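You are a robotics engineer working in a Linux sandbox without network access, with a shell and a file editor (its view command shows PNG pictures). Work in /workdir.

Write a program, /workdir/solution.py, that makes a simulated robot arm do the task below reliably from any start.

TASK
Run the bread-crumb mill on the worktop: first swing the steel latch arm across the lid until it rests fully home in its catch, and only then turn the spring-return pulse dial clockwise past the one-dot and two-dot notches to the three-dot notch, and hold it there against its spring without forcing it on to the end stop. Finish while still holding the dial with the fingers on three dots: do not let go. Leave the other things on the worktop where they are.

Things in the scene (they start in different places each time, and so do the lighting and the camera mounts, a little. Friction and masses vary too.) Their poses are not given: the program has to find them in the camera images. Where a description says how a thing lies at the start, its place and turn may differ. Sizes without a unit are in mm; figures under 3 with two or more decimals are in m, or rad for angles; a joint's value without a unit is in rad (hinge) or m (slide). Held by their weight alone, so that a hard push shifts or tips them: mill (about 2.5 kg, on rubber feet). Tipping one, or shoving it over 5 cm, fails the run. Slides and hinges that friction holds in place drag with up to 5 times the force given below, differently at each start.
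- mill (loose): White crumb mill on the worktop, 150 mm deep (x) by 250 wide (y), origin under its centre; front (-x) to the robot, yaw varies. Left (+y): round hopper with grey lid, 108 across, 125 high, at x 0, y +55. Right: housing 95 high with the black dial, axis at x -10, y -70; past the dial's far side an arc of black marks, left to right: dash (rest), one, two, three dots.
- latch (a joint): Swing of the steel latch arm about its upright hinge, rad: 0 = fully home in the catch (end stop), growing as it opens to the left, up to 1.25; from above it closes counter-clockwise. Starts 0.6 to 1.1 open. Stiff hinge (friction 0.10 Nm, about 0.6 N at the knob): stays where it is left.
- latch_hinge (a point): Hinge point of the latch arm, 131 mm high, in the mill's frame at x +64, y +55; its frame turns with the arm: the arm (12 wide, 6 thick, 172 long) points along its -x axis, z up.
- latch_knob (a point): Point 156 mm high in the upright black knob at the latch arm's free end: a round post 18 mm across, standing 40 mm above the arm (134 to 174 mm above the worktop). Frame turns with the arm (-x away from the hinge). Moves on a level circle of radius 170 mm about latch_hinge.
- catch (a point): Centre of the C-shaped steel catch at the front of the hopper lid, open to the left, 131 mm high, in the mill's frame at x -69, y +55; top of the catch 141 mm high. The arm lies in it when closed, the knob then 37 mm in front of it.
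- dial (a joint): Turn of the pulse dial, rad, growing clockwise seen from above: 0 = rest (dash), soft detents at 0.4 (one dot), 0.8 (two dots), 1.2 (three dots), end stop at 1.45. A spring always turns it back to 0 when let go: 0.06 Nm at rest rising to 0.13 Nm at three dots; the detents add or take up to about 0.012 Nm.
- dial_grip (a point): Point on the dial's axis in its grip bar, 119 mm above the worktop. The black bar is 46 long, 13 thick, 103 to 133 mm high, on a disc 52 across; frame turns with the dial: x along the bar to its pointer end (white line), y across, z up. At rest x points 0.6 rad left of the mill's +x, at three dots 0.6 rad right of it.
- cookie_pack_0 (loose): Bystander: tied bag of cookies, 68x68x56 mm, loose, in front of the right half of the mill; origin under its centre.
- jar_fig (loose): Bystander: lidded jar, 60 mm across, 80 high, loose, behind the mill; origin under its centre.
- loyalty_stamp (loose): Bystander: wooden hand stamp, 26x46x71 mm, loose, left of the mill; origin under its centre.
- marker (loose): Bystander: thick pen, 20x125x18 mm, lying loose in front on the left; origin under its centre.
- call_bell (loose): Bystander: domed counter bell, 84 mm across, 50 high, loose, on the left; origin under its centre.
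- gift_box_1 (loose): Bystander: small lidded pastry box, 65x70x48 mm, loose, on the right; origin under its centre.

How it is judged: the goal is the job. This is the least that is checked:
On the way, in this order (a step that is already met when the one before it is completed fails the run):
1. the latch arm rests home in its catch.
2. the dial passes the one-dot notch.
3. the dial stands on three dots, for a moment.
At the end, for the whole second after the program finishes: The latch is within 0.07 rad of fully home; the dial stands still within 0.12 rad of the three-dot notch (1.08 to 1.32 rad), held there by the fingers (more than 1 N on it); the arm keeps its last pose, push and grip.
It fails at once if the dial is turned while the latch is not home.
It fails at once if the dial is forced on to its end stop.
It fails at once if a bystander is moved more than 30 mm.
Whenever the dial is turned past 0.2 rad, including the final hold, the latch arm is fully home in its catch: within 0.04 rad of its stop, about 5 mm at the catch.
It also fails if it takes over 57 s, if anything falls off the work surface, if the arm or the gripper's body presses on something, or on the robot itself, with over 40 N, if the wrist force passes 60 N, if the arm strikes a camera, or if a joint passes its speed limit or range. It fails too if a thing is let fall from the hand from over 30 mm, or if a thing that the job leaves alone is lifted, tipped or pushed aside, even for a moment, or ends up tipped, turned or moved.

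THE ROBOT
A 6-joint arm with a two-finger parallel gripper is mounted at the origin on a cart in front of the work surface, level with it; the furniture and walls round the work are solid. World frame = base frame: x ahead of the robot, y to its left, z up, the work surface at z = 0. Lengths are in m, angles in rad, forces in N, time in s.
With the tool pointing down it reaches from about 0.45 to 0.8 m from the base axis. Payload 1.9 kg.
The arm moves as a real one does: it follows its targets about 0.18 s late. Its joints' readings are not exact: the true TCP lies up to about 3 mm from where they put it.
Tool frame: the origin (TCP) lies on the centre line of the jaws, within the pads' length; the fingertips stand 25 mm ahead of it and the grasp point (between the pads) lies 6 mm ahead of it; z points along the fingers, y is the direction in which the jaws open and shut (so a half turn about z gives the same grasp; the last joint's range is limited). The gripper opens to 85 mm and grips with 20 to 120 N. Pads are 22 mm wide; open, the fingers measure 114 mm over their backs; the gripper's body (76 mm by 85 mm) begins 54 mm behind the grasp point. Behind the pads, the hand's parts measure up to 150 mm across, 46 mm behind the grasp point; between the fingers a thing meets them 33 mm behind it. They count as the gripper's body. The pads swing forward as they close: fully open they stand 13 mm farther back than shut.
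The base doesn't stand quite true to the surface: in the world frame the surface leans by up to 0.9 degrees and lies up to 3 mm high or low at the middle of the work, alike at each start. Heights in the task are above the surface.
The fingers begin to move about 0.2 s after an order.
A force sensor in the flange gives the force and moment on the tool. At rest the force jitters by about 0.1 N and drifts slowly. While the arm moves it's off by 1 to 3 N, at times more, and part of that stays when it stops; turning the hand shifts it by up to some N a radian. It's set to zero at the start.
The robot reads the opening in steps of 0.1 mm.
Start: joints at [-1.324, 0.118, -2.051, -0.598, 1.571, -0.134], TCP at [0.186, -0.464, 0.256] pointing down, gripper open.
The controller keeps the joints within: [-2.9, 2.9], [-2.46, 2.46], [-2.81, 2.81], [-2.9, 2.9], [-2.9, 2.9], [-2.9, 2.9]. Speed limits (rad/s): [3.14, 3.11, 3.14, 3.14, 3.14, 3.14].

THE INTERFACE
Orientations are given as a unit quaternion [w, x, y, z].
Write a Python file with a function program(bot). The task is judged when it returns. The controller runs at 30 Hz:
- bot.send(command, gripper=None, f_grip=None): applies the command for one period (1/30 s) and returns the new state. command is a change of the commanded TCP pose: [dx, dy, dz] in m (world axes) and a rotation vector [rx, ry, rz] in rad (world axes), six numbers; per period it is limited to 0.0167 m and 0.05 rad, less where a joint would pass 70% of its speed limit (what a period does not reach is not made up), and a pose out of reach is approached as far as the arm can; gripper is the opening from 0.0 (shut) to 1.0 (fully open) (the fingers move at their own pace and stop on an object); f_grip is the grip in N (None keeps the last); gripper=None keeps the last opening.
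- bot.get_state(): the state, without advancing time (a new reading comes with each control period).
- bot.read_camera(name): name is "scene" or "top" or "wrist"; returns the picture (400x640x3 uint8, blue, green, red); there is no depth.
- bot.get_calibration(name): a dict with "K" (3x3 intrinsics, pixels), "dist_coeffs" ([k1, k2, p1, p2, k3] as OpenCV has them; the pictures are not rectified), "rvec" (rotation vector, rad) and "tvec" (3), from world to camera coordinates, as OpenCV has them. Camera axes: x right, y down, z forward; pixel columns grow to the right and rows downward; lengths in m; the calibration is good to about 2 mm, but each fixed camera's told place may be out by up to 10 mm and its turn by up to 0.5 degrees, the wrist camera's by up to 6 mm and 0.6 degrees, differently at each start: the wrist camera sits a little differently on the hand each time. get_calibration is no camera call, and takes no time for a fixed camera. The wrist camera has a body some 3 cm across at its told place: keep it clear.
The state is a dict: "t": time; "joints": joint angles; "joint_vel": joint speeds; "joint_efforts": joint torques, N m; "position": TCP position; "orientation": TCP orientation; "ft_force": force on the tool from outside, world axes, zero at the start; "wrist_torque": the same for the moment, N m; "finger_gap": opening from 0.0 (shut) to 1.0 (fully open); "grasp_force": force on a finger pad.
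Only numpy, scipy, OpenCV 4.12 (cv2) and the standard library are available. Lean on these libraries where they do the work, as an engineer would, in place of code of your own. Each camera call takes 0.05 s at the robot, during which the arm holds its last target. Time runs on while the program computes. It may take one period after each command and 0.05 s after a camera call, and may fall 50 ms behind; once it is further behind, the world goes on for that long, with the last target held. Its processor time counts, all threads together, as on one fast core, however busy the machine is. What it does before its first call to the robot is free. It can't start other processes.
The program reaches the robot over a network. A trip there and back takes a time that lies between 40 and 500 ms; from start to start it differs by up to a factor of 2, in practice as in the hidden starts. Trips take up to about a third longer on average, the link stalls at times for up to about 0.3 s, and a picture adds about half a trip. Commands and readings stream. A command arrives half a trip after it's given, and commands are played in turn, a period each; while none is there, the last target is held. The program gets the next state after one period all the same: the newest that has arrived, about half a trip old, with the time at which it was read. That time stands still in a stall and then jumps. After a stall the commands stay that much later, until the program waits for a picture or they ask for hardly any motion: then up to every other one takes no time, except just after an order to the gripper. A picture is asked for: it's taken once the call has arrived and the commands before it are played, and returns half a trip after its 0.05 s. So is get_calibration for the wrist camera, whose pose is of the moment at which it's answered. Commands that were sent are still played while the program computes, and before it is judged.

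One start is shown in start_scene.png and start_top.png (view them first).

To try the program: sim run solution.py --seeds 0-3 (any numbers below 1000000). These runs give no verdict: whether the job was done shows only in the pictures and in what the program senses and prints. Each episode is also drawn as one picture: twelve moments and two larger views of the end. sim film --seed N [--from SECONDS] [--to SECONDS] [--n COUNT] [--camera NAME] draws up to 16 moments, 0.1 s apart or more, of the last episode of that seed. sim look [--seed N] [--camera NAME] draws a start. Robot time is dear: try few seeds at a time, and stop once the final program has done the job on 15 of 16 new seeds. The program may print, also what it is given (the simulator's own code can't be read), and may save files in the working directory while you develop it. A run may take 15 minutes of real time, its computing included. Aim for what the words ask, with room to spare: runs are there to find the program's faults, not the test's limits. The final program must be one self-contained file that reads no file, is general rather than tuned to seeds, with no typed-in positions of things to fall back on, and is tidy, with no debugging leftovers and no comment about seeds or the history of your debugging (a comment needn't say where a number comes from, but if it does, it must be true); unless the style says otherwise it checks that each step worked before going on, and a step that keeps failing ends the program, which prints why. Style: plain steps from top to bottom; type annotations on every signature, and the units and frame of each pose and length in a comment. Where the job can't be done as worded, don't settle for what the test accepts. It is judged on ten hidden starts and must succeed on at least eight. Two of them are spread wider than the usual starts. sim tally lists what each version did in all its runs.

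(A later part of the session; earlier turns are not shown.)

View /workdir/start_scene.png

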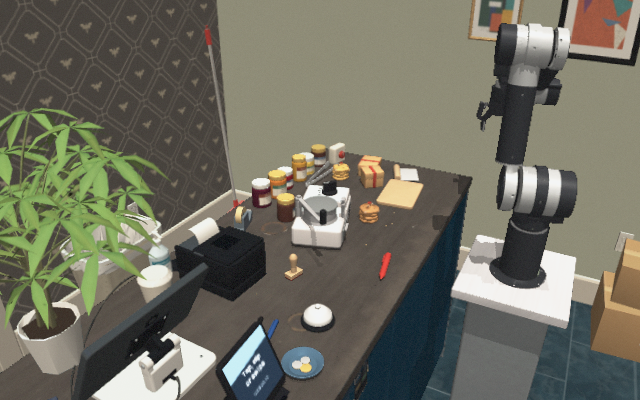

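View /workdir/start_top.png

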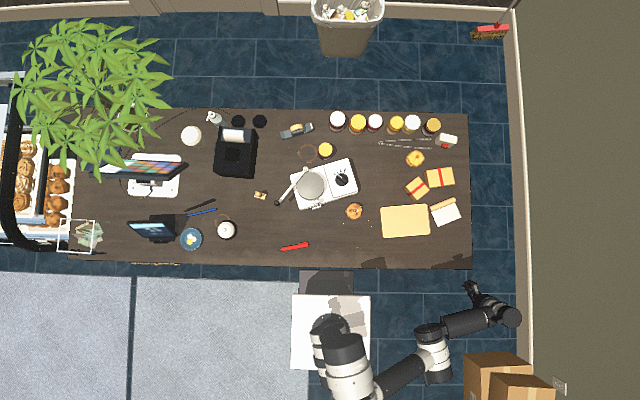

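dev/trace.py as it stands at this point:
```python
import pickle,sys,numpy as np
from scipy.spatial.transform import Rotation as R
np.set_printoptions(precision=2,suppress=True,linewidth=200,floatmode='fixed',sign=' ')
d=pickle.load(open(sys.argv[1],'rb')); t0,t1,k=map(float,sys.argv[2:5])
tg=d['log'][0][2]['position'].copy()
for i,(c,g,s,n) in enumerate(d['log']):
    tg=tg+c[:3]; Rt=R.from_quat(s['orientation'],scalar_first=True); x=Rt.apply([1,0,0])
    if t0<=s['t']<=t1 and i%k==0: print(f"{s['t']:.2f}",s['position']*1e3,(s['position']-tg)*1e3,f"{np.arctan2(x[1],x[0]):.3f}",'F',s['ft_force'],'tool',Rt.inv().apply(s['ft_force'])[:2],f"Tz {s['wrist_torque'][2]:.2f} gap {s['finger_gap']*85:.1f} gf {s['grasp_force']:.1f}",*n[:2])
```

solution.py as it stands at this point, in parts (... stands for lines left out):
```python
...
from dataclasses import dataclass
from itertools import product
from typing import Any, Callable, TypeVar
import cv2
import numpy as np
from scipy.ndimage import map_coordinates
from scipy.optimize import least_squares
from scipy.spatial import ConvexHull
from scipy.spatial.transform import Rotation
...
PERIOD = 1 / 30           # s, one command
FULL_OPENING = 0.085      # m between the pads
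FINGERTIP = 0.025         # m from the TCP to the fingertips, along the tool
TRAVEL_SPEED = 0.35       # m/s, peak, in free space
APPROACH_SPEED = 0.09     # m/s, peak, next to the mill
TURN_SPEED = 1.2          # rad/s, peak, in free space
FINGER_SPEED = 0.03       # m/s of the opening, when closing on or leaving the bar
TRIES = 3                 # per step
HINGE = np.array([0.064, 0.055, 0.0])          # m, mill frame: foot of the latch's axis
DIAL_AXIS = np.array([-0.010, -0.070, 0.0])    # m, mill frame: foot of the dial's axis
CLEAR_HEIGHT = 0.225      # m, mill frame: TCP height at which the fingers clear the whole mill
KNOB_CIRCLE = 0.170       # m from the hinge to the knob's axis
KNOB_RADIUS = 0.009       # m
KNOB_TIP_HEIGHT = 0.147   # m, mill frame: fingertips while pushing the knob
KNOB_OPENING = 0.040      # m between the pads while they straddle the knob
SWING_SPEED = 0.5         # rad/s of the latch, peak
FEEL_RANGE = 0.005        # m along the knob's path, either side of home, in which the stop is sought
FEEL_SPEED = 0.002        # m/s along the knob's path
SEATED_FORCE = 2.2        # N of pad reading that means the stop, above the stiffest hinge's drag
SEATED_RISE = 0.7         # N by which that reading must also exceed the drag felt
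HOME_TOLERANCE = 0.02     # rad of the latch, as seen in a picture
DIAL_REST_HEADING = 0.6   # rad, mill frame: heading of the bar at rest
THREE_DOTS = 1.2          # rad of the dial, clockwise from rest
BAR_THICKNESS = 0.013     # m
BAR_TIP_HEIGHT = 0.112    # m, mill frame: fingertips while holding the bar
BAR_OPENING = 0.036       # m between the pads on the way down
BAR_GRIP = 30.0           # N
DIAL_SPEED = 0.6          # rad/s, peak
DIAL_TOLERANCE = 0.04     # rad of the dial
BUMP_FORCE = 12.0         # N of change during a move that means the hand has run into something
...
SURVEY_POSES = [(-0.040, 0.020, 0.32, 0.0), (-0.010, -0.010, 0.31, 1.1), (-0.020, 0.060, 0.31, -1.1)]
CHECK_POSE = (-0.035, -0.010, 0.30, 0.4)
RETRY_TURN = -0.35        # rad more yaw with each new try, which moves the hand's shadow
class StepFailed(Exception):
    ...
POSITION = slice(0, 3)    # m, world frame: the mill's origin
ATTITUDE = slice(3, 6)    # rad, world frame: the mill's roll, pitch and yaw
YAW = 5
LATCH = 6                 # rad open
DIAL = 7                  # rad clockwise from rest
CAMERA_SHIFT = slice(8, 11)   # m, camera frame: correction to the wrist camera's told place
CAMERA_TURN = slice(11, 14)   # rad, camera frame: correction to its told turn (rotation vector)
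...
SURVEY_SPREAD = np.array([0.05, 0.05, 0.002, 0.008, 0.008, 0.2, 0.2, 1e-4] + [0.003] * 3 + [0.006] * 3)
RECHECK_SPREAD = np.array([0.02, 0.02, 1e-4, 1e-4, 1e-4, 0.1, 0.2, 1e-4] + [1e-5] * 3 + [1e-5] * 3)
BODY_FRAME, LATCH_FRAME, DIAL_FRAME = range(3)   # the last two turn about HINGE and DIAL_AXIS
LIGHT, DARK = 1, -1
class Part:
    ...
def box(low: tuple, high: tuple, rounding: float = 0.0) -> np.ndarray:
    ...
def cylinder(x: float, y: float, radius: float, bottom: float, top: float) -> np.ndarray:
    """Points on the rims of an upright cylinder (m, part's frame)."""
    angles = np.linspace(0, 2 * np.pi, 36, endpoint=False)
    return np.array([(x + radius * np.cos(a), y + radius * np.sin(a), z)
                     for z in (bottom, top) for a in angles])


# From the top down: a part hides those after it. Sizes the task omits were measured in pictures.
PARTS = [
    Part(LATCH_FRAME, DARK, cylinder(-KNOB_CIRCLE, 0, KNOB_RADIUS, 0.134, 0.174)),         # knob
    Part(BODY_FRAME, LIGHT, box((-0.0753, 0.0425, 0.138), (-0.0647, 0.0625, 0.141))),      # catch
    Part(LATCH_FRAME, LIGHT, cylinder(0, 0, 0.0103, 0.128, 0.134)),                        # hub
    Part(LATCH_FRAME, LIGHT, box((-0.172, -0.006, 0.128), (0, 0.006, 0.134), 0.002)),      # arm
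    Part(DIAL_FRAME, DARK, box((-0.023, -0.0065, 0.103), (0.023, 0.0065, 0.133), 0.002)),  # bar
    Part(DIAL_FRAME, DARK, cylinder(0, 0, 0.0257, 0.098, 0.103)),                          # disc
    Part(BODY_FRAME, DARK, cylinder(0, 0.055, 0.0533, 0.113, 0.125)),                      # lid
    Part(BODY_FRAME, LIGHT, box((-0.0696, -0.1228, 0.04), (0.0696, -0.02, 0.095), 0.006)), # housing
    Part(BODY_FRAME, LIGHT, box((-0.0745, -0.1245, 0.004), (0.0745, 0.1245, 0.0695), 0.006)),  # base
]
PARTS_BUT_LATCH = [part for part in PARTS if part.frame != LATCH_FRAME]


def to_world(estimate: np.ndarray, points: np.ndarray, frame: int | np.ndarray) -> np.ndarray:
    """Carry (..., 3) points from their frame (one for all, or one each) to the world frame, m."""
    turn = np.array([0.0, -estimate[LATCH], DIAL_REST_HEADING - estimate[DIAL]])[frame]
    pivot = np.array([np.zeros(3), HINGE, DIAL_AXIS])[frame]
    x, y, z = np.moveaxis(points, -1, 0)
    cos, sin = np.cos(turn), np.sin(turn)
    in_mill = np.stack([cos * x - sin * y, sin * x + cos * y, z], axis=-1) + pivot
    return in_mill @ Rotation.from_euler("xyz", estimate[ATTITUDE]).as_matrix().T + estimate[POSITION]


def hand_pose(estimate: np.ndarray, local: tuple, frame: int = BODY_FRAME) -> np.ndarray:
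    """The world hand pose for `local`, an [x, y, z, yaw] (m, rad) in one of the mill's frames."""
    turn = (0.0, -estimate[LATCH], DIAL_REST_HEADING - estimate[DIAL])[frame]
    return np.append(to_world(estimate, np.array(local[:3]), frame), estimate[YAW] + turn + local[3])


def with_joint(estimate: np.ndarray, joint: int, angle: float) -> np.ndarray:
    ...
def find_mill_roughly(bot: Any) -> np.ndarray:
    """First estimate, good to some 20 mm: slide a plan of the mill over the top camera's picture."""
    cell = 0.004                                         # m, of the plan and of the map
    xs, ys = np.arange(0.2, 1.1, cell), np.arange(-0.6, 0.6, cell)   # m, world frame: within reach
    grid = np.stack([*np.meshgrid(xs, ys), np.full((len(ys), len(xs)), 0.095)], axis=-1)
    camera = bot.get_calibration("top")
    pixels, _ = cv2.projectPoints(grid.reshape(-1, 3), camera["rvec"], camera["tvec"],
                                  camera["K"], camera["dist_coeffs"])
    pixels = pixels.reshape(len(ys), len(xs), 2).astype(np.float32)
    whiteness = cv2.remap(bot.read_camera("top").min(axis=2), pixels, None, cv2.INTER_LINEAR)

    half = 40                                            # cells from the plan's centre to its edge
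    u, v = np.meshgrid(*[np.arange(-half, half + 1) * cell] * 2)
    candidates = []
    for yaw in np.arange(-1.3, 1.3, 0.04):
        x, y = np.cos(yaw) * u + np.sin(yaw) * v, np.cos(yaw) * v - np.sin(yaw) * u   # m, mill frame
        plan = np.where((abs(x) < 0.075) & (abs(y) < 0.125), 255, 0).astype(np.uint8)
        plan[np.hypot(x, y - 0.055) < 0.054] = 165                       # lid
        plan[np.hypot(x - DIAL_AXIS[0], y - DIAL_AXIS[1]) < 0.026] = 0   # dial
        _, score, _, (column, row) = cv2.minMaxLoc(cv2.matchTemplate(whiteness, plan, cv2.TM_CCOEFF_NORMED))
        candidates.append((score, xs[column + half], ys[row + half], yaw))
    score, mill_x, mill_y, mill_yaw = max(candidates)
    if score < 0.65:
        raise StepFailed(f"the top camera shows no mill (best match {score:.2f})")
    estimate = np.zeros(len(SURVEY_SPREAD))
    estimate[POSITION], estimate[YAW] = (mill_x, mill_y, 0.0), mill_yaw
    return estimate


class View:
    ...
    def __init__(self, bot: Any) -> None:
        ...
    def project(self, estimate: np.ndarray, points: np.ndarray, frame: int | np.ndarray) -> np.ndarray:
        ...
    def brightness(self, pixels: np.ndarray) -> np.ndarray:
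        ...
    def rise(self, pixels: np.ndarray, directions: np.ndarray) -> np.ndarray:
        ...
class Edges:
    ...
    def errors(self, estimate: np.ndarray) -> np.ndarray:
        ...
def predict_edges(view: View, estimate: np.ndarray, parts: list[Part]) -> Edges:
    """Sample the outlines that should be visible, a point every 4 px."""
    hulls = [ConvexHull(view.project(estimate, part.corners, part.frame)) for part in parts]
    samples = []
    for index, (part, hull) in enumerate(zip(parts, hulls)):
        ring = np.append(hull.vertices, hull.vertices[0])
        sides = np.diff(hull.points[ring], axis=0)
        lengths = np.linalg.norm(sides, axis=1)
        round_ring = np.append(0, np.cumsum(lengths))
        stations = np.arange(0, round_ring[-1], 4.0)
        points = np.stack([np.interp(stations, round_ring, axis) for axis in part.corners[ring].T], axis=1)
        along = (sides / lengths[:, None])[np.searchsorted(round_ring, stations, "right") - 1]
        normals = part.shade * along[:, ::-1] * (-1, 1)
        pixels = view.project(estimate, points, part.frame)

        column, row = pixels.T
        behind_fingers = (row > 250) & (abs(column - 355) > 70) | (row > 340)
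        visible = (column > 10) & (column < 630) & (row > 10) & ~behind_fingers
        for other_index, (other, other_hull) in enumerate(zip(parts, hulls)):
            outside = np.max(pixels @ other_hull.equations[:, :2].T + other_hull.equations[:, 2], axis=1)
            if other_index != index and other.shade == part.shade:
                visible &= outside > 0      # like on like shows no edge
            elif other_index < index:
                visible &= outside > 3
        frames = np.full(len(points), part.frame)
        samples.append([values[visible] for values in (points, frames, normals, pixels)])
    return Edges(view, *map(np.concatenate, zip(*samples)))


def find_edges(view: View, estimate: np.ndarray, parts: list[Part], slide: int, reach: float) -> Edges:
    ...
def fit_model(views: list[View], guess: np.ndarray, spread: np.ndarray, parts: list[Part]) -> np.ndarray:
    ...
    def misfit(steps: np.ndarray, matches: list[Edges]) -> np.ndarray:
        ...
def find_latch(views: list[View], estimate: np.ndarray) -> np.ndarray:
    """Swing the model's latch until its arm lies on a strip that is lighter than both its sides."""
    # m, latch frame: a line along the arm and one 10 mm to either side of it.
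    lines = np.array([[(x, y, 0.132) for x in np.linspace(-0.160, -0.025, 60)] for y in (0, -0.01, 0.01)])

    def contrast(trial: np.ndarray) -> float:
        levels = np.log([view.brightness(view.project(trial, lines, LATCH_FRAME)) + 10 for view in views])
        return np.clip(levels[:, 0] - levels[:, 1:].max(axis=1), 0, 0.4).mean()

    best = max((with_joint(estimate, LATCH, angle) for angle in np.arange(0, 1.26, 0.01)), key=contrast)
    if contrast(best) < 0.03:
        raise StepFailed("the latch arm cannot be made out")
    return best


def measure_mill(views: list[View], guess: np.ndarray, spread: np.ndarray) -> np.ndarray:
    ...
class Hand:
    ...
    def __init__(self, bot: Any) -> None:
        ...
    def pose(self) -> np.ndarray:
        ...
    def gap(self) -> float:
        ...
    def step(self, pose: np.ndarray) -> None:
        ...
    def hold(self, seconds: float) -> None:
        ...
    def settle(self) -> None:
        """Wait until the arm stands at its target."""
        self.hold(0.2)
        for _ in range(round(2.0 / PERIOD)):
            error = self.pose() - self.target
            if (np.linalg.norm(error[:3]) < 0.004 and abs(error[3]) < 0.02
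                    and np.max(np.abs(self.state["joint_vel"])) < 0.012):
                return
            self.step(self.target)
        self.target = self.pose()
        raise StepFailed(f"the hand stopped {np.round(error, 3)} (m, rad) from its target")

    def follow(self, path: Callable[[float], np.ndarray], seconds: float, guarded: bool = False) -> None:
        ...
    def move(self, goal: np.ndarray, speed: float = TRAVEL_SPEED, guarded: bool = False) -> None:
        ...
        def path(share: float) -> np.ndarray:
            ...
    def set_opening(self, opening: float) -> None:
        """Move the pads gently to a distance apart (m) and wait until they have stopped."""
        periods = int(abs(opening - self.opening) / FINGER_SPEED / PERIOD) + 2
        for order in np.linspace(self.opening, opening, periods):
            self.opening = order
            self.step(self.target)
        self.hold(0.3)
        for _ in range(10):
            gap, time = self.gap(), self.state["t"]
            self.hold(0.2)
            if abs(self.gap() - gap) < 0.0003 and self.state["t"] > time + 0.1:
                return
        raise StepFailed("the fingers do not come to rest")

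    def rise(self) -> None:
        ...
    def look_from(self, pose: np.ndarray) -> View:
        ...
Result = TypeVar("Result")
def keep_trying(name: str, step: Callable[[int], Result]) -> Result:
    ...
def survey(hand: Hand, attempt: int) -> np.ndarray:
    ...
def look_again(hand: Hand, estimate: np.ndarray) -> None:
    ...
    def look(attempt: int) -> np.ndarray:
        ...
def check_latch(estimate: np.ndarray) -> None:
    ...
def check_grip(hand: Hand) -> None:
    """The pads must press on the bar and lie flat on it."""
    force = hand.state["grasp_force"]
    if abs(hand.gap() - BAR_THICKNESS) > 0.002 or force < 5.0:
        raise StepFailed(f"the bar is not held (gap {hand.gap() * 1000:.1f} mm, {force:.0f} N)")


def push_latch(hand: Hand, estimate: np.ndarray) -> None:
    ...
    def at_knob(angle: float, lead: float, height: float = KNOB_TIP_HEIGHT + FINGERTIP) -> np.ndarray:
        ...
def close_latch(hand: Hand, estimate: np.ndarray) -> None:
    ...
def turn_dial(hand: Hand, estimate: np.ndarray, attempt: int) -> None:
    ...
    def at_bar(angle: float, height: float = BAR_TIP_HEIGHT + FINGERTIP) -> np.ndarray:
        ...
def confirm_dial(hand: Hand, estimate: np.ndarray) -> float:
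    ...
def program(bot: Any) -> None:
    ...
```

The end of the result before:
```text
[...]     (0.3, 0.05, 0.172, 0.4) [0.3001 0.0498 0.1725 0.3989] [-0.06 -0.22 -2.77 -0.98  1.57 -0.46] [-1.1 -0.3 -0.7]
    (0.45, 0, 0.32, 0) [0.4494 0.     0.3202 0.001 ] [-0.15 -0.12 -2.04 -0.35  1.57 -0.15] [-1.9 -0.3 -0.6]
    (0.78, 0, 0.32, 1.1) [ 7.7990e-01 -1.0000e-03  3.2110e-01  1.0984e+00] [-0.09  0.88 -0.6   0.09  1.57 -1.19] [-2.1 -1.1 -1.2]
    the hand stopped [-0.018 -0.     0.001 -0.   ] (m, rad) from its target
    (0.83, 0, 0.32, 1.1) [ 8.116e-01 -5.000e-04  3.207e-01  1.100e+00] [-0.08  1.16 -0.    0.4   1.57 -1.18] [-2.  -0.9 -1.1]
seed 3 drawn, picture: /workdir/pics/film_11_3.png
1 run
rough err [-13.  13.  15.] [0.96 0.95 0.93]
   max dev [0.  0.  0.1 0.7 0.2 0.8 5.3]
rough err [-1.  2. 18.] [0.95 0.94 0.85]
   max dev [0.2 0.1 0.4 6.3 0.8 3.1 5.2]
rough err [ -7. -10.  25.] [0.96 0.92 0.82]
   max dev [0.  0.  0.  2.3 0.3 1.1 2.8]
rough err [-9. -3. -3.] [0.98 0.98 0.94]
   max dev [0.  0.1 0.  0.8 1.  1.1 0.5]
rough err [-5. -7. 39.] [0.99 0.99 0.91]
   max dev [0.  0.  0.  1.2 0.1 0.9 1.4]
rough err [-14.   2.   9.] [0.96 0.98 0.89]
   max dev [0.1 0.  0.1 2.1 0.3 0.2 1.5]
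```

```bash
cd /workdir; python3 - <<'E'
s=open('solution.py').read()
def rep(a,b):
    global s
    assert s.count(a)==1,a
    s=s.replace(a,b)
i=s.index("# From the top down"); j=s.index("PARTS_BUT_LATCH =")
s=s[:i]+'''# From the top down, so that a part hides those after it. Sizes in m, each in its part's frame.
PARTS = [
    Part(LATCH_FRAME, DARK, cylinder(-KNOB_CIRCLE, 0, KNOB_RADIUS, 0.134, 0.174)),             # knob
    Part(BODY_FRAME, LIGHT, box((-0.0753, 0.0425, 0.138), (-0.0647, 0.0625, 0.141))),          # catch
    Part(LATCH_FRAME, LIGHT, cylinder(0, 0, 0.0103, 0.128, 0.134)),                            # hub
    Part(LATCH_FRAME, LIGHT, box((-0.172, -0.006, 0.128), (0, 0.006, 0.134), 0.002)),          # arm
    Part(DIAL_FRAME, DARK, box((-0.023, -0.0065, 0.103), (0.023, 0.0065, 0.133), 0.002)),      # bar
    Part(DIAL_FRAME, DARK, cylinder(0, 0, 0.0257, 0.098, 0.103)),                              # disc
    Part(BODY_FRAME, DARK, cylinder(0, 0.055, 0.0533, 0.113, 0.125)),                          # lid
    Part(BODY_FRAME, LIGHT, box((-0.0696, -0.1228, 0.04), (0.0696, -0.02, 0.095), 0.006)),     # housing
    Part(BODY_FRAME, LIGHT, box((-0.0745, -0.1245, 0.004), (0.0745, 0.1245, 0.0695), 0.006)),  # base
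]
'''+s[j:]
rep('''def to_world(''','''def frame_headings(estimate: np.ndarray) -> np.ndarray:
    """Headings of the body's, the latch's and the dial's frame, rad in the mill frame."""
    return np.array([0.0, -estimate[LATCH], DIAL_REST_HEADING - estimate[DIAL]])


def to_world(''')
rep("turn = np.array([0.0, -estimate[LATCH], DIAL_REST_HEADING - estimate[DIAL]])[frame]","turn = frame_headings(estimate)[frame]")
rep("turn = (0.0, -estimate[LATCH], DIAL_REST_HEADING - estimate[DIAL])[frame]","turn = frame_headings(estimate)[frame]")
rep("(-0.160, -0.025, 60)","(-0.160, -0.025, 60)")
rep("        column, row = pixels.T\n","        column, row = pixels.T      # px\n")
rep('"""Wait until the arm stands at its target."""','"""Wait until the arm stands at its target, to within 4 mm and 0.02 rad."""')
rep("    xs, ys = np.arange(0.2, 1.1, cell), np.arange(-0.6, 0.6, cell)   # m, world frame: within reach\n","    # m, world frame: a map of all that is in reach, at the height of the mill's housing.\n    xs, ys = np.arange(0.2, 1.1, cell), np.arange(-0.6, 0.6, cell)\n")
rep('"""The pads must press on the bar and lie flat on it."""','"""The pads must press on the bar and lie flat on it: the gap is its thickness to within 2 mm."""')
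rep('"""Move the pads gently to a distance apart (m) and wait until they have stopped."""','"""Move the pads gently to a distance apart (m) and wait until they move less than 0.3 mm."""')
open('solution.py','w').write(s)
E
cat solution.py - > dev/fault.py <<'E'

_push,_cg,_turn=push_latch,check_grip,turn_dial; N={'p':0,'g':0}
def push_latch(h,e):
    global SEATED_FORCE,SEATED_RISE
    N['p']+=1; SEATED_FORCE,SEATED_RISE=(0,-9) if N['p']==1 else (2.2,.7)
    _push(h,e)
def check_grip(h):
    N['g']+=1
    if N['g']==1: raise StepFailed('injected')
    _cg(h)
def turn_dial(h,e,a):
    global THREE_DOTS
    THREE_DOTS=1.13; _turn(h,e,a); THREE_DOTS=1.2
E
sim run dev/fault.py --seeds 7; sed -n 335,460p solution.py; awk 'length>110' solution.py
```

```text
seed 7: ran (48.02 s, 1.31 s of it while the program computed)
  peaks (forces smoothed over 0.04 s; joint_speed as a share of its limit): {'wrist_N': 14.94, 'joint_speed': 0.43}
  printed:
    Closing the latch, try 1: the latch is seen 0.035 rad from home
    Turning the dial, try 1: injected
    Confirming the dial, try 1: the dial stood at 1.13 rad
    Done: latch 0.000 rad from home, dial held at 1.189 rad.
seed 7 drawn, picture: /workdir/pics/film_12_7.png
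1 run

    def gap(self) -> float:
        """The measured distance between the pads, m."""
        return self.state["finger_gap"] * FULL_OPENING

    def step(self, pose: np.ndarray) -> None:
        """Command a nearby world hand pose for one period."""
        dx, dy, dz, turn = pose - self.target
        self.state = self.bot.send([dx, dy, dz, 0, 0, turn], self.opening / FULL_OPENING, BAR_GRIP)
        self.target = pose

    def hold(self, seconds: float) -> None:
        """Keep the target for a while."""
        for _ in range(round(seconds / PERIOD)):
            self.step(self.target)

    def settle(self) -> None:
        """Wait until the arm stands at its target, to within 4 mm and 0.02 rad."""
        self.hold(0.2)
        for _ in range(round(2.0 / PERIOD)):
            error = self.pose() - self.target
            if (np.linalg.norm(error[:3]) < 0.004 and abs(error[3]) < 0.02
                    and np.max(np.abs(self.state["joint_vel"])) < 0.012):
                return
            self.step(self.target)
        self.target = self.pose()
        raise StepFailed(f"the hand stopped {np.round(error, 3)} (m, rad) from its target")

    def follow(self, path: Callable[[float], np.ndarray], seconds: float, guarded: bool = False) -> None:
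        """Ease along path(0..1) of world hand poses; if guarded, give up on a bump."""
        force = self.state["ft_force"]
        periods = max(int(np.ceil(seconds / PERIOD)), 10)
        for phase in np.linspace(0, np.pi, periods + 1)[1:]:
            self.step(path((1 - np.cos(phase)) / 2))
            bump = np.linalg.norm(self.state["ft_force"] - force)
            if guarded and bump > BUMP_FORCE:
                raise StepFailed(f"the hand ran into something ({bump:.0f} N)")

    def move(self, goal: np.ndarray, speed: float = TRAVEL_SPEED, guarded: bool = False) -> None:
        """Go to a world hand pose, curving round the base so as to stay within reach."""
        ends = np.array([(np.hypot(x, y), np.arctan2(y, x), z, yaw) for x, y, z, yaw in (self.target, goal)])

        def path(share: float) -> np.ndarray:
            radius, bearing, z, yaw = ends[0] + share * (ends[1] - ends[0])
            return np.array([radius * np.cos(bearing), radius * np.sin(bearing), z, yaw])

        change = goal - self.target
        seconds = np.pi / 2 * max(np.linalg.norm(change[:3]) / speed, abs(change[3]) / TURN_SPEED)
        self.follow(path, seconds, guarded)

    def set_opening(self, opening: float) -> None:
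        """Move the pads gently to a distance apart (m) and wait until they move less than 0.3 mm."""
        periods = int(abs(opening - self.opening) / FINGER_SPEED / PERIOD) + 2
        for order in np.linspace(self.opening, opening, periods):
            self.opening = order
            self.step(self.target)
        self.hold(0.3)
        for _ in range(10):
            gap, time = self.gap(), self.state["t"]
            self.hold(0.2)
            if abs(self.gap() - gap) < 0.0003 and self.state["t"] > time + 0.1:
                return
        raise StepFailed("the fingers do not come to rest")

    def rise(self) -> None:
        """Go straight up until the fingers clear the mill."""
        if self.target[2] < CLEAR_HEIGHT:
            self.move(np.array([*self.target[:2], CLEAR_HEIGHT, self.target[3]]), APPROACH_SPEED)

    def look_from(self, pose: np.ndarray) -> View:
        """Take a wrist picture from a world hand pose, with the fingers wide and out of the way."""
        self.rise()
        self.opening = FULL_OPENING
        self.move(pose)
        self.settle()
        return View(self.bot)


# ---------------------------------------------------------------- the steps

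Result = TypeVar("Result")


def keep_trying(name: str, step: Callable[[int], Result]) -> Result:
    """Call step(0), step(1), ... until one works; fail after TRIES of them."""
    for attempt in range(TRIES):
        try:
            return step(attempt)
        except StepFailed as failure:
            print(f"{name}, try {attempt + 1}: {failure}")
    raise StepFailed(f"{name} failed {TRIES} times")


def survey(hand: Hand, attempt: int) -> np.ndarray:
    """Find the mill, its latch and the wrist camera's true mounting."""
    if attempt > 0:
        hand.move(hand.start)             # out of the top camera's way
        hand.settle()
    rough = find_mill_roughly(hand.bot)
    turn = np.array([0, 0, 0, attempt * RETRY_TURN])
    views = [hand.look_from(hand_pose(rough, pose) + turn) for pose in SURVEY_POSES]
    return measure_mill(views, rough, SURVEY_SPREAD)


def look_again(hand: Hand, estimate: np.ndarray) -> None:
    """Update the estimate in place from a new picture, in case the mill or its latch has moved."""
    def look(attempt: int) -> np.ndarray:
        view = hand.look_from(hand_pose(estimate, CHECK_POSE) + (0, 0, 0, attempt * RETRY_TURN))
        return measure_mill([view], estimate, RECHECK_SPREAD)

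    estimate[:] = keep_trying("Looking at the mill", look)


def check_latch(estimate: np.ndarray) -> None:
    """The latch must have been seen at home."""
    if abs(estimate[LATCH]) > HOME_TOLERANCE:
        raise StepFailed(f"the latch is seen {estimate[LATCH]:.3f} rad from home")


def check_grip(hand: Hand) -> None:
    """The pads must press on the bar and lie flat on it: the gap is its thickness to within 2 mm."""
    force = hand.state["grasp_force"]
    if abs(hand.gap() - BAR_THICKNESS) > 0.002 or force < 5.0:
        raise StepFailed(f"the bar is not held (gap {hand.gap() * 1000:.1f} mm, {force:.0f} N)")


    seen = fit_model([View(hand.bot)], with_joint(estimate, DIAL, THREE_DOTS), RECHECK_SPREAD, PARTS_BUT_LATCH)
```

```bash
cd /workdir; python3 - <<'E'
s=open('solution.py').read()
s=s.replace("    seen = fit_model([View(hand.bot)], with_joint(estimate, DIAL, THREE_DOTS), RECHECK_SPREAD, PARTS_BUT_LATCH)\n","    expected = with_joint(estimate, DIAL, THREE_DOTS)\n    seen = fit_model([View(hand.bot)], expected, RECHECK_SPREAD, PARTS_BUT_LATCH)\n")
open('solution.py','w').write(s)
E
sim run solution.py --seeds 100-103; sim run solution.py --seeds 104-107
```

```text
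seed 100: ran (31.98 s, 0.88 s of it while the program computed)
  peaks (forces smoothed over 0.04 s; joint_speed as a share of its limit): {'wrist_N': 10.16, 'joint_speed': 0.44}
  printed:
    Done: latch 0.002 rad from home, dial held at 1.199 rad.
seed 101: ran (30.75 s, 0.92 s of it while the program computed)
  peaks (forces smoothed over 0.04 s; joint_speed as a share of its limit): {'wrist_N': 22.99, 'joint_speed': 0.4}
  printed:
    Done: latch -0.001 rad from home, dial held at 1.198 rad.
seed 102: ran (30.85 s, 0.9 s of it while the program computed)
  peaks (forces smoothed over 0.04 s; joint_speed as a share of its limit): {'wrist_N': 21.85, 'joint_speed': 0.39}
  printed:
    Done: latch 0.003 rad from home, dial held at 1.199 rad.
seed 103: ran (32.67 s, 0.97 s of it while the program computed)
  peaks (forces smoothed over 0.04 s; joint_speed as a share of its limit): {'wrist_N': 10.05, 'joint_speed': 0.4}
  printed:
    Done: latch -0.001 rad from home, dial held at 1.198 rad.
seed 100 drawn, picture: /workdir/pics/film_16_100.png
seed 101 drawn, picture: /workdir/pics/film_16_101.png
seed 102 drawn, picture: /workdir/pics/film_16_102.png
seed 103 drawn, picture: /workdir/pics/film_16_103.png
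4 run
seed 104: ran (31.18 s, 0.82 s of it while the program computed)
  peaks (forces smoothed over 0.04 s; joint_speed as a share of its limit): {'wrist_N': 12.14, 'joint_speed': 0.45}
  printed:
    Done: latch -0.001 rad from home, dial held at 1.199 rad.
seed 105: ran (31.41 s, 0.88 s of it while the program computed)
  peaks (forces smoothed over 0.04 s; joint_speed as a share of its limit): {'wrist_N': 17.06, 'joint_speed': 0.4}
  printed:
    Done: latch -0.000 rad from home, dial held at 1.198 rad.
seed 106: ran (32.03 s, 0.78 s of it while the program computed)
  peaks (forces smoothed over 0.04 s; joint_speed as a share of its limit): {'wrist_N': 28.67, 'joint_speed': 0.39}
  printed:
    Done: latch 0.003 rad from home, dial held at 1.198 rad.
seed 107: ran (30.09 s, 0.87 s of it while the program computed)
  peaks (forces smoothed over 0.04 s; joint_speed as a share of its limit): {'wrist_N': 19.03, 'joint_speed': 0.39}
  printed:
    Done: latch 0.001 rad from home, dial held at 1.200 rad.
seed 104 drawn, picture: /workdir/pics/film_20_104.png
seed 105 drawn, picture: /workdir/pics/film_20_105.png
seed 106 drawn, picture: /workdir/pics/film_20_106.png
seed 107 drawn, picture: /workdir/pics/film_20_107.png
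4 run
```

```bash
cd /workdir; cat solution.py dev/wrap.txt > dev/t.py; sim run dev/t.py --seeds 106;  sim run dev/t.py --seeds 101; python3 dev/summ.py 2; for f in $(ls dev/r_*.pkl | tail -2); do python3 dev/trace.py $f 23.5 32 4 | cut -c1-190; echo; done
```

View /workdir/pics/film_20_106.png

```text
seed 106: ran (32.08 s, 0.9 s of it while the program computed)
  peaks (forces smoothed over 0.04 s; joint_speed as a share of its limit): {'wrist_N': 28.66, 'joint_speed': 0.39}
  printed:
      est [ 0.5796  0.0572 -0.0007  0.0149 -0.0097  0.4964  1.0835  0.    ] [ 0.0005 -0.0007  0.0016 -0.0001 -0.0031 -0.007 ]
      est [ 0.5799  0.0567 -0.0008  0.0149 -0.0097  0.4952  0.0029  0.    ] [ 0.0005 -0.0007  0.0016 -0.0001 -0.0031 -0.007 ]
    Done: latch 0.003 rad from home, dial held at 1.197 rad.
    /workdir/dev/r_1799215414_0.0165.pkl
seed 106 drawn, picture: /workdir/pics/film_21_106.png
1 run
seed 101: ran (30.78 s, 0.94 s of it while the program computed)
  peaks (forces smoothed over 0.04 s; joint_speed as a share of its limit): {'wrist_N': 21.51, 'joint_speed': 0.4}
  printed:
      est [ 0.5674 -0.0299 -0.001   0.014  -0.0051  0.0609  0.746  -0.    ] [-0.0007  0.0001  0.0033 -0.0078  0.0025 -0.004 ]
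      est [ 0.5673 -0.0306 -0.001   0.014  -0.0051  0.0603 -0.0016 -0.    ] [-0.0007  0.0001  0.0033 -0.0078  0.0025 -0.004 ]
    Done: latch -0.002 rad from home, dial held at 1.198 rad.
    /workdir/dev/r_1799215449_0.0282.pkl
seed 101 drawn, picture: /workdir/pics/film_22_101.png
1 run
_0.0165 creep 5.3mm drag 1.5 peak 2.9 shift [ 0.2 -0.6 -1.2] dialF [21.2  5.  21.5] gap 12.4 gf 29 fit [0.95 0.96 0.88 0.95] con [0.17 0.04 0.3  0.07]
_0.0282 creep 5.5mm drag 0.3 peak 3.1 shift [-0.1 -0.7 -0.6] dialF [14.1  8.6 15.6] gap 12.4 gf 29 fit [0.97 0.96 0.87 0.95] con [0.26 0.04 0.33 0.06]
23.62 [604.17 -13.69 223.86] [ 0.16 -0.13  5.59] 1.075 F [-1.53 -4.14  0.43] tool [-4.37  0.62] Tz -0.01 gap 36.1 gf 0.0 follow move
23.75 [605.42 -13.91 223.10] [ 1.40 -0.47 11.47] 1.075 F [-2.01 -3.72  0.76] tool [-4.22  0.00] Tz -0.00 gap 36.1 gf 0.0 follow move
23.88 [605.63 -13.94 218.50] [ 1.60 -0.66 15.83] 1.075 F [-1.85 -4.75  1.24] tool [-5.05  0.63] Tz -0.01 gap 36.1 gf 0.0 follow move
24.02 [604.71 -13.82 209.85] [ 0.66 -0.73 17.81] 1.075 F [-1.49 -2.94  0.81] tool [-3.30  0.09] Tz -0.00 gap 36.1 gf 0.0 follow move
24.15 [604.44 -13.78 200.05] [ 0.37 -0.89 19.57] 1.075 F [-1.51 -4.60  0.47] tool [-4.76  0.86] Tz -0.01 gap 36.1 gf 0.0 follow move
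24.28 [604.30 -13.76 189.05] [ 0.22 -1.08 20.24] 1.075 F [-0.20 -4.43  0.83] tool [-3.99  1.93] Tz 0.02 gap 36.1 gf 0.0 follow move
24.42 [604.22 -13.75 177.47] [ 0.12 -1.27 19.60] 1.075 F [-2.50 -4.17  0.64] tool [-4.86 -0.22] Tz -0.02 gap 36.1 gf 0.0 follow move
24.55 [604.18 -13.75 166.09] [ 0.06 -1.43 17.67] 1.075 F [-2.03 -3.90 -0.33] tool [-4.40  0.07] Tz -0.03 gap 36.1 gf 0.0 follow move
24.68 [604.14 -13.74 155.70] [ 0.02 -1.55 14.55] 1.074 F [-2.29 -3.89  1.10] tool [-4.51 -0.16] Tz -0.00 gap 36.1 gf 0.0 follow move
24.82 [604.12 -13.74 147.03] [-0.01 -1.63 10.45] 1.074 F [-1.98 -2.80  1.31] tool [-3.41 -0.41] Tz -0.01 gap 36.1 gf 0.0 follow move
24.95 [604.10 -13.73 140.67] [-0.03 -1.65  5.65] 1.073 F [-1.53 -3.56  0.41] tool [-3.86  0.35] Tz -0.01 gap 36.1 gf 0.0 follow move
25.08 [604.10 -13.29 137.07] [-0.03 -1.21  2.06] 1.074 F [-1.17 -3.76  0.47] tool [-3.86  0.77] Tz 0.00 gap 36.1 gf 0.0 hold settle
25.22 [604.22 -12.72 136.07] [ 0.08 -0.64  1.05] 1.075 F [-1.08 -3.35  1.06] tool [-3.46  0.64] Tz 0.00 gap 36.1 gf 0.0 settle turn_dial
25.35 [604.29 -12.44 135.93] [ 0.16 -0.36  0.92] 1.075 F [-1.17 -3.76  1.02] tool [-3.86  0.76] Tz 0.01 gap 36.1 gf 0.0 set_opening turn_dial
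25.48 [604.26 -12.33 135.77] [ 0.13 -0.25  0.76] 1.075 F [-0.86 -3.77  1.02] tool [-3.73  1.04] Tz 0.00 gap 36.1 gf 0.0 set_opening turn_dial
25.62 [604.22 -12.30 135.65] [ 0.09 -0.22  0.64] 1.075 F [-0.95 -3.81  0.81] tool [-3.80  0.98] Tz 0.00 gap 33.7 gf 0.0 set_opening turn_dial
25.75 [604.21 -12.29 135.59] [ 0.07 -0.21  0.58] 1.075 F [-1.16 -3.99  0.78] tool [-4.06  0.87] Tz 0.01 gap 29.8 gf 0.0 set_opening turn_dial
25.88 [604.19 -12.29 135.56] [ 0.06 -0.21  0.54] 1.075 F [-1.14 -3.61  0.99] tool [-3.72  0.72] Tz -0.00 gap 25.9 gf 0.0 set_opening turn_dial
26.02 [604.19 -12.29 135.54] [ 0.05 -0.21  0.53] 1.075 F [-1.03 -3.71  0.89] tool [-3.75  0.86] Tz -0.01 gap 22.0 gf 0.0 set_opening turn_dial
26.15 [604.19 -12.29 135.54] [ 0.05 -0.21  0.52] 1.075 F [-1.25 -3.55  0.82] tool [-3.71  0.59] Tz 0.00 gap 18.1 gf 0.0 set_opening turn_dial
26.28 [604.07 -12.02 135.46] [-0.07  0.07  0.44] 1.076 F [-10.91   0.71   9.18] tool [-4.56 -9.94] Tz 0.08 gap 14.3 gf 5.3 set_opening turn_dial
26.42 [603.91 -11.55 135.39] [-0.22  0.54  0.38] 1.076 F [-20.77  -0.68  21.39] tool [-10.45 -17.97] Tz 0.04 gap 12.4 gf 29.4 set_opening turn_dial
26.55 [603.91 -11.55 135.39] [-0.22  0.53  0.37] 1.076 F [-20.81  -0.69  21.33] tool [-10.49 -18.00] Tz 0.04 gap 12.4 gf 29.4 hold set_opening
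26.68 [603.91 -11.55 135.38] [-0.22  0.54  0.37] 1.076 F [-20.75  -0.85  21.43] tool [-10.59 -17.87] Tz 0.03 gap 12.4 gf 29.4 hold set_opening
26.82 [603.91 -11.55 135.39] [-0.22  0.53  0.37] 1.076 F [-20.57  -0.64  21.32] tool [-10.32 -17.81] Tz 0.03 gap 12.4 gf 29.4 hold set_opening
26.95 [603.91 -11.54 135.38] [-0.22  0.54  0.37] 1.076 F [-20.88  -0.65  21.38] tool [-10.48 -18.09] Tz 0.04 gap 12.4 gf 29.4 hold set_opening
27.08 [603.91 -11.55 135.39] [-0.22  0.54  0.37] 1.076 F [-20.68  -0.91  21.48] tool [-10.61 -17.78] Tz 0.04 gap 12.4 gf 29.4 follow turn_dial
27.22 [603.91 -11.54 135.38] [-0.22  0.54  0.37] 1.076 F [-20.74  -0.49  21.51] tool [-10.28 -18.03] Tz 0.05 gap 12.4 gf 29.4 follow turn_dial
27.35 [603.91 -11.55 135.39] [-0.22  0.54  0.37] 1.071 F [-20.57  -1.07  21.92] tool [-10.80 -17.55] Tz 0.06 gap 12.4 gf 29.4 follow turn_dial
27.48 [603.91 -11.55 135.38] [-0.22  0.53  0.37] 1.057 F [-20.47  -0.88  22.05] tool [-10.83 -17.40] Tz 0.05 gap 12.4 gf 29.4 follow turn_dial
27.62 [603.91 -11.54 135.38] [-0.23  0.54  0.37] 1.034 F [-20.79  -0.82  22.55] tool [-11.33 -17.47] Tz 0.04 gap 12.4 gf 29.3 follow turn_dial
27.75 [603.91 -11.55 135.39] [-0.22  0.53  0.37] 1.002 F [-20.05  -0.65  21.98] tool [-11.35 -16.55] Tz 0.06 gap 12.4 gf 29.3 follow turn_dial
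27.88 [603.91 -11.55 135.39] [-0.22  0.53  0.37] 0.960 F [-20.34  -1.67  22.00] tool [-13.03 -15.72] Tz 0.08 gap 12.4 gf 29.3 follow turn_dial
28.02 [603.91 -11.56 135.39] [-0.22  0.53  0.37] 0.911 F [-21.31  -1.53  20.87] tool [-14.28 -15.91] Tz 0.07 gap 12.4 gf 29.3 follow turn_dial
28.15 [603.91 -11.56 135.39] [-0.22  0.52  0.37] 0.854 F [-20.41   0.02  21.43] tool [-13.41 -15.40] Tz 0.06 gap 12.4 gf 29.4 follow turn_dial
28.28 [603.91 -11.58 135.39] [-0.22  0.50  0.38] 0.790 F [-19.36  -0.58  20.98] tool [-14.05 -13.35] Tz 0.07 gap 12.4 gf 29.4 follow turn_dial
28.42 [603.91 -11.59 135.39] [-0.22  0.49  0.38] 0.721 F [-20.28  -1.71  21.31] tool [-16.37 -12.11] Tz 0.08 gap 12.4 gf 29.4 follow turn_dial
28.55 [603.91 -11.59 135.39] [-0.22  0.49  0.38] 0.648 F [-20.50  -2.05  21.80] tool [-17.59 -10.75] Tz 0.10 gap 12.4 gf 29.4 follow turn_dial
28.68 [603.91 -11.60 135.39] [-0.22  0.48  0.38] 0.573 F [-18.44  -0.79  21.13] tool [-15.93  -9.33] Tz 0.13 gap 12.4 gf 29.4 follow turn_dial
28.82 [603.91 -11.61 135.39] [-0.22  0.48  0.38] 0.495 F [-19.16  -1.05  20.92] tool [-17.37  -8.19] Tz 0.10 gap 12.4 gf 29.5 follow turn_dial
28.95 [603.91 -11.61 135.39] [-0.22  0.47  0.38] 0.418 F [-18.84  -1.83  19.91] tool [-17.98  -5.97] Tz 0.12 gap 12.4 gf 29.5 follow turn_dial
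29.08 [603.91 -11.63 135.39] [-0.22  0.45  0.38] 0.342 F [-19.09  -0.89  21.32] tool [-18.29  -5.56] Tz 0.12 gap 12.4 gf 29.5 follow turn_dial
29.22 [603.91 -11.65 135.40] [-0.22  0.44  0.38] 0.268 F [-17.97  -0.77  20.06] tool [-17.55  -4.02] Tz 0.14 gap 12.4 gf 29.5 follow turn_dial
29.35 [603.91 -11.65 135.39] [-0.22  0.43  0.38] 0.198 F [-18.97  -1.39  21.32] tool [-18.88  -2.37] Tz 0.15 gap 12.4 gf 29.6 follow turn_dial
29.48 [603.91 -11.66 135.40] [-0.22  0.42  0.38] 0.133 F [-19.22  -1.33  20.55] tool [-19.24  -1.23] Tz 0.15 gap 12.4 gf 29.6 follow turn_dial
29.62 [603.91 -11.67 135.40] [-0.22  0.42  0.38] 0.075 F [-18.44  -1.45  21.53] tool [-18.51   0.07] Tz 0.15 gap 12.4 gf 29.6 follow turn_dial
29.75 [603.94 -11.70 135.41] [-0.20  0.38  0.40] 0.023 F [-17.51  -0.41  17.65] tool [-17.52   0.01] Tz 0.13 gap 12.4 gf 29.3 follow turn_dial
29.88 [603.94 -11.71 135.42] [-0.19  0.37  0.40] -0.020 F [-16.91  -1.27  17.86] tool [-16.89   1.62] Tz 0.14 gap 12.4 gf 29.3 follow turn_dial
30.02 [603.94 -11.71 135.42] [-0.19  0.37  0.40] -0.054 F [-17.93  -1.80  18.25] tool [-17.82   2.78] Tz 0.16 gap 12.4 gf 29.3 follow turn_dial
30.15 [603.94 -11.72 135.42] [-0.19  0.37  0.40] -0.080 F [-17.04  -1.12  18.08] tool [-16.90   2.49] Tz 0.16 gap 12.4 gf 29.3 follow turn_dial
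30.28 [603.94 -11.72 135.41] [-0.20  0.36  0.40] -0.095 F [-18.00  -1.85  18.54] tool [-17.75   3.55] Tz 0.17 gap 12.4 gf 29.3 hold settle
30.42 [603.94 -11.72 135.41] [-0.20  0.36  0.40] -0.101 F [-17.54  -1.48  18.87] tool [-17.31   3.25] Tz 0.16 gap 12.4 gf 29.3 settle turn_dial

23.57 [ 560.83 -104.21  136.17] [-0.15 -1.17  1.27] 0.639 F [-0.87 -3.54  0.35] tool [-2.81  2.32] Tz -0.15 gap 36.1 gf 0.0 hold settle
23.71 [ 561.04 -103.71  135.87] [ 0.07 -0.67  0.97] 0.640 F [-1.09 -3.73  0.58] tool [-3.10  2.34] Tz -0.15 gap 36.1 gf 0.0 set_opening turn_dial
23.84 [ 561.09 -103.43  135.74] [ 0.12 -0.38  0.83] 0.640 F [-1.84 -3.92  0.25] tool [-3.82  2.04] Tz -0.15 gap 36.1 gf 0.0 set_opening turn_dial
23.98 [ 561.07 -103.31  135.59] [ 0.10 -0.26  0.68] 0.640 F [-1.56 -3.83  0.52] tool [-3.54  2.14] Tz -0.15 gap 35.4 gf 0.0 set_opening turn_dial
24.11 [ 561.05 -103.27  135.50] [ 0.08 -0.23  0.60] 0.640 F [-1.22 -3.93  0.34] tool [-3.33  2.42] Tz -0.17 gap 31.5 gf 0.0 set_opening turn_dial
24.24 [ 561.04 -103.26  135.46] [ 0.06 -0.22  0.56] 0.640 F [-1.25 -3.98  0.70] tool [-3.38  2.45] Tz -0.15 gap 27.6 gf 0.0 set_opening turn_dial
24.38 [ 561.03 -103.26  135.44] [ 0.06 -0.22  0.54] 0.640 F [-1.06 -3.60  0.27] tool [-3.00  2.25] Tz -0.16 gap 23.7 gf 0.0 set_opening turn_dial
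24.51 [ 561.03 -103.26  135.44] [ 0.06 -0.22  0.53] 0.640 F [-1.13 -3.87  0.41] tool [-3.21  2.43] Tz -0.16 gap 19.8 gf 0.0 set_opening turn_dial
24.64 [ 561.03 -103.26  135.43] [ 0.06 -0.21  0.53] 0.640 F [-1.29 -3.81  0.34] tool [-3.31  2.28] Tz -0.16 gap 15.9 gf 0.0 set_opening turn_dial
24.77 [ 560.96 -102.49  135.34] [-0.02  0.55  0.44] 0.642 F [-14.08   2.59  15.89] tool [ -9.73 -10.51] Tz -0.13 gap 12.4 gf 26.1 set_opening turn_dial
24.91 [ 560.98 -102.46  135.35] [ 0.01  0.58  0.44] 0.642 F [-14.91   1.68  15.87] tool [-10.94 -10.27] Tz -0.13 gap 12.4 gf 29.2 set_opening turn_dial
25.04 [ 560.98 -102.46  135.35] [ 0.01  0.58  0.44] 0.642 F [-14.82   1.43  15.91] tool [-11.02 -10.02] Tz -0.12 gap 12.4 gf 29.2 hold set_opening
25.18 [ 560.98 -102.46  135.35] [ 0.01  0.58  0.44] 0.642 F [-15.09   1.43  15.85] tool [-11.23 -10.18] Tz -0.12 gap 12.4 gf 29.2 hold set_opening
25.31 [ 560.98 -102.47  135.35] [ 0.01  0.58  0.44] 0.642 F [-14.96   1.79  15.89] tool [-10.92 -10.39] Tz -0.12 gap 12.4 gf 29.2 hold set_opening
25.44 [ 560.98 -102.46  135.35] [ 0.01  0.58  0.45] 0.642 F [-14.86   1.56  15.93] tool [-10.97 -10.15] Tz -0.12 gap 12.4 gf 29.2 hold set_opening
25.57 [ 560.98 -102.46  135.35] [ 0.01  0.58  0.45] 0.642 F [-15.00   1.48  15.89] tool [-11.13 -10.17] Tz -0.12 gap 12.4 gf 29.2 follow turn_dial
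25.71 [ 560.98 -102.47  135.35] [ 0.01  0.58  0.44] 0.639 F [-14.84   1.26  15.92] tool [-11.16  -9.87] Tz -0.12 gap 12.4 gf 29.2 follow turn_dial
25.84 [ 560.98 -102.47  135.36] [ 0.01  0.58  0.45] 0.630 F [-14.78   1.64  15.90] tool [-10.98 -10.03] Tz -0.11 gap 12.4 gf 29.2 follow turn_dial
25.98 [ 560.98 -102.48  135.35] [ 0.01  0.57  0.45] 0.611 F [-14.02   0.99  15.53] tool [-10.92  -8.85] Tz -0.09 gap 12.4 gf 29.2 follow turn_dial
26.11 [ 560.98 -102.49  135.36] [ 0.01  0.56  0.45] 0.582 F [-13.93   0.30  14.93] tool [-11.47  -7.92] Tz -0.10 gap 12.4 gf 29.2 follow turn_dial
26.24 [ 560.98 -102.51  135.36] [ 0.01  0.54  0.46] 0.545 F [-13.84  -0.96  13.97] tool [-12.34  -6.35] Tz -0.09 gap 12.4 gf 29.2 follow turn_dial
26.38 [ 560.99 -102.53  135.37] [ 0.01  0.52  0.46] 0.499 F [-12.43  -1.38  14.33] tool [-11.58  -4.74] Tz -0.08 gap 12.4 gf 29.2 follow turn_dial
26.51 [ 561.01 -102.56  135.39] [ 0.04  0.48  0.49] 0.445 F [-11.42  -1.58  13.52] tool [-10.99  -3.48] Tz -0.06 gap 12.4 gf 29.2 follow turn_dial
26.64 [ 561.01 -102.60  135.40] [ 0.04  0.45  0.49] 0.384 F [-11.88  -3.16  12.00] tool [-12.20  -1.52] Tz -0.05 gap 12.4 gf 29.2 follow turn_dial
26.77 [ 561.00 -102.65  135.40] [ 0.03  0.39  0.50] 0.317 F [-9.49 -4.34 12.64] tool [-10.37   1.16] Tz -0.07 gap 12.4 gf 29.2 follow turn_dial
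26.91 [ 561.01 -102.72  135.43] [ 0.04  0.33  0.52] 0.246 F [-11.24  -5.31  11.46] tool [-12.20   2.42] Tz -0.05 gap 12.4 gf 29.2 follow turn_dial
27.04 [ 561.00 -102.79  135.43] [ 0.03  0.26  0.53] 0.171 F [-9.06 -5.58  9.28] tool [-9.88  3.97] Tz 0.00 gap 12.4 gf 29.2 follow turn_dial
27.18 [ 560.99 -102.85  135.44] [ 0.02  0.19  0.53] 0.094 F [-8.84 -5.80  9.75] tool [-9.35  4.95] Tz -0.03 gap 12.4 gf 29.2 follow turn_dial
27.31 [ 560.97 -102.93  135.45] [ 0.00  0.12  0.54] 0.017 F [-6.98 -7.23  8.79] tool [-7.11  7.13] Tz -0.03 gap 12.4 gf 29.2 follow turn_dial
27.44 [ 560.97 -103.00  135.46] [ 0.00  0.04  0.56] -0.060 F [-7.06 -6.50  7.23] tool [-6.66  6.93] Tz -0.01 gap 12.4 gf 29.2 follow turn_dial
27.57 [ 560.95 -103.08  135.46] [-0.02 -0.04  0.56] -0.135 F [-7.62 -6.37  7.81] tool [-6.69  7.35] Tz 0.01 gap 12.4 gf 29.2 follow turn_dial
27.71 [ 560.93 -103.15  135.46] [-0.04 -0.11  0.56] -0.207 F [-8.50 -8.08  8.39] tool [-6.66  9.68] Tz 0.01 gap 12.4 gf 29.2 follow turn_dial
27.84 [ 560.92 -103.22  135.47] [-0.05 -0.17  0.56] -0.274 F [-7.33 -8.87  8.07] tool [-4.66 10.54] Tz 0.05 gap 12.4 gf 29.3 follow turn_dial
27.98 [ 560.90 -103.27  135.47] [-0.07 -0.23  0.56] -0.335 F [-7.40 -9.53  8.18] tool [-3.85 11.46] Tz 0.02 gap 12.4 gf 29.3 follow turn_dial
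28.11 [ 560.88 -103.32  135.47] [-0.09 -0.28  0.56] -0.390 F [-8.69 -9.83  7.98] tool [-4.30 12.42] Tz 0.00 gap 12.4 gf 29.3 follow turn_dial
28.24 [ 560.87 -103.37  135.47] [-0.10 -0.32  0.56] -0.437 F [-7.95 -9.67  8.32] tool [-3.10 12.16] Tz 0.05 gap 12.4 gf 29.3 follow turn_dial
28.38 [ 560.86 -103.40  135.47] [-0.11 -0.35  0.56] -0.475 F [-8.75 -9.24  8.27] tool [-3.54 12.25] Tz 0.06 gap 12.4 gf 29.3 follow turn_dial
28.51 [ 560.85 -103.44  135.47] [-0.12 -0.39  0.56] -0.505 F [-7.60 -9.71  7.38] tool [-1.95 12.20] Tz 0.06 gap 12.4 gf 29.3 follow turn_dial
28.64 [ 560.85 -103.47  135.47] [-0.13 -0.42  0.56] -0.524 F [-7.27 -9.93  7.02] tool [-1.32 12.26] Tz 0.06 gap 12.4 gf 29.3 hold settle
28.77 [ 560.84 -103.47  135.47] [-0.13 -0.43  0.56] -0.534 F [-8.36 -9.79  7.63] tool [-2.21 12.71] Tz 0.07 gap 12.4 gf 29.3 hold settle
28.90 [ 560.84 -103.47  135.47] [-0.13 -0.43  0.57] -0.537 F [-8.01 -9.93  7.55] tool [-1.79 12.66] Tz 0.06 gap 12.4 gf 29.3 settle turn_dial
28.90 [ 560.84 -103.47  135.47] [-0.13 -0.43  0.57] -0.537 F [-8.01 -9.93  7.55] tool [-1.79 12.66] Tz 0.06 gap 12.4 gf 29.3 settle turn_dial
```

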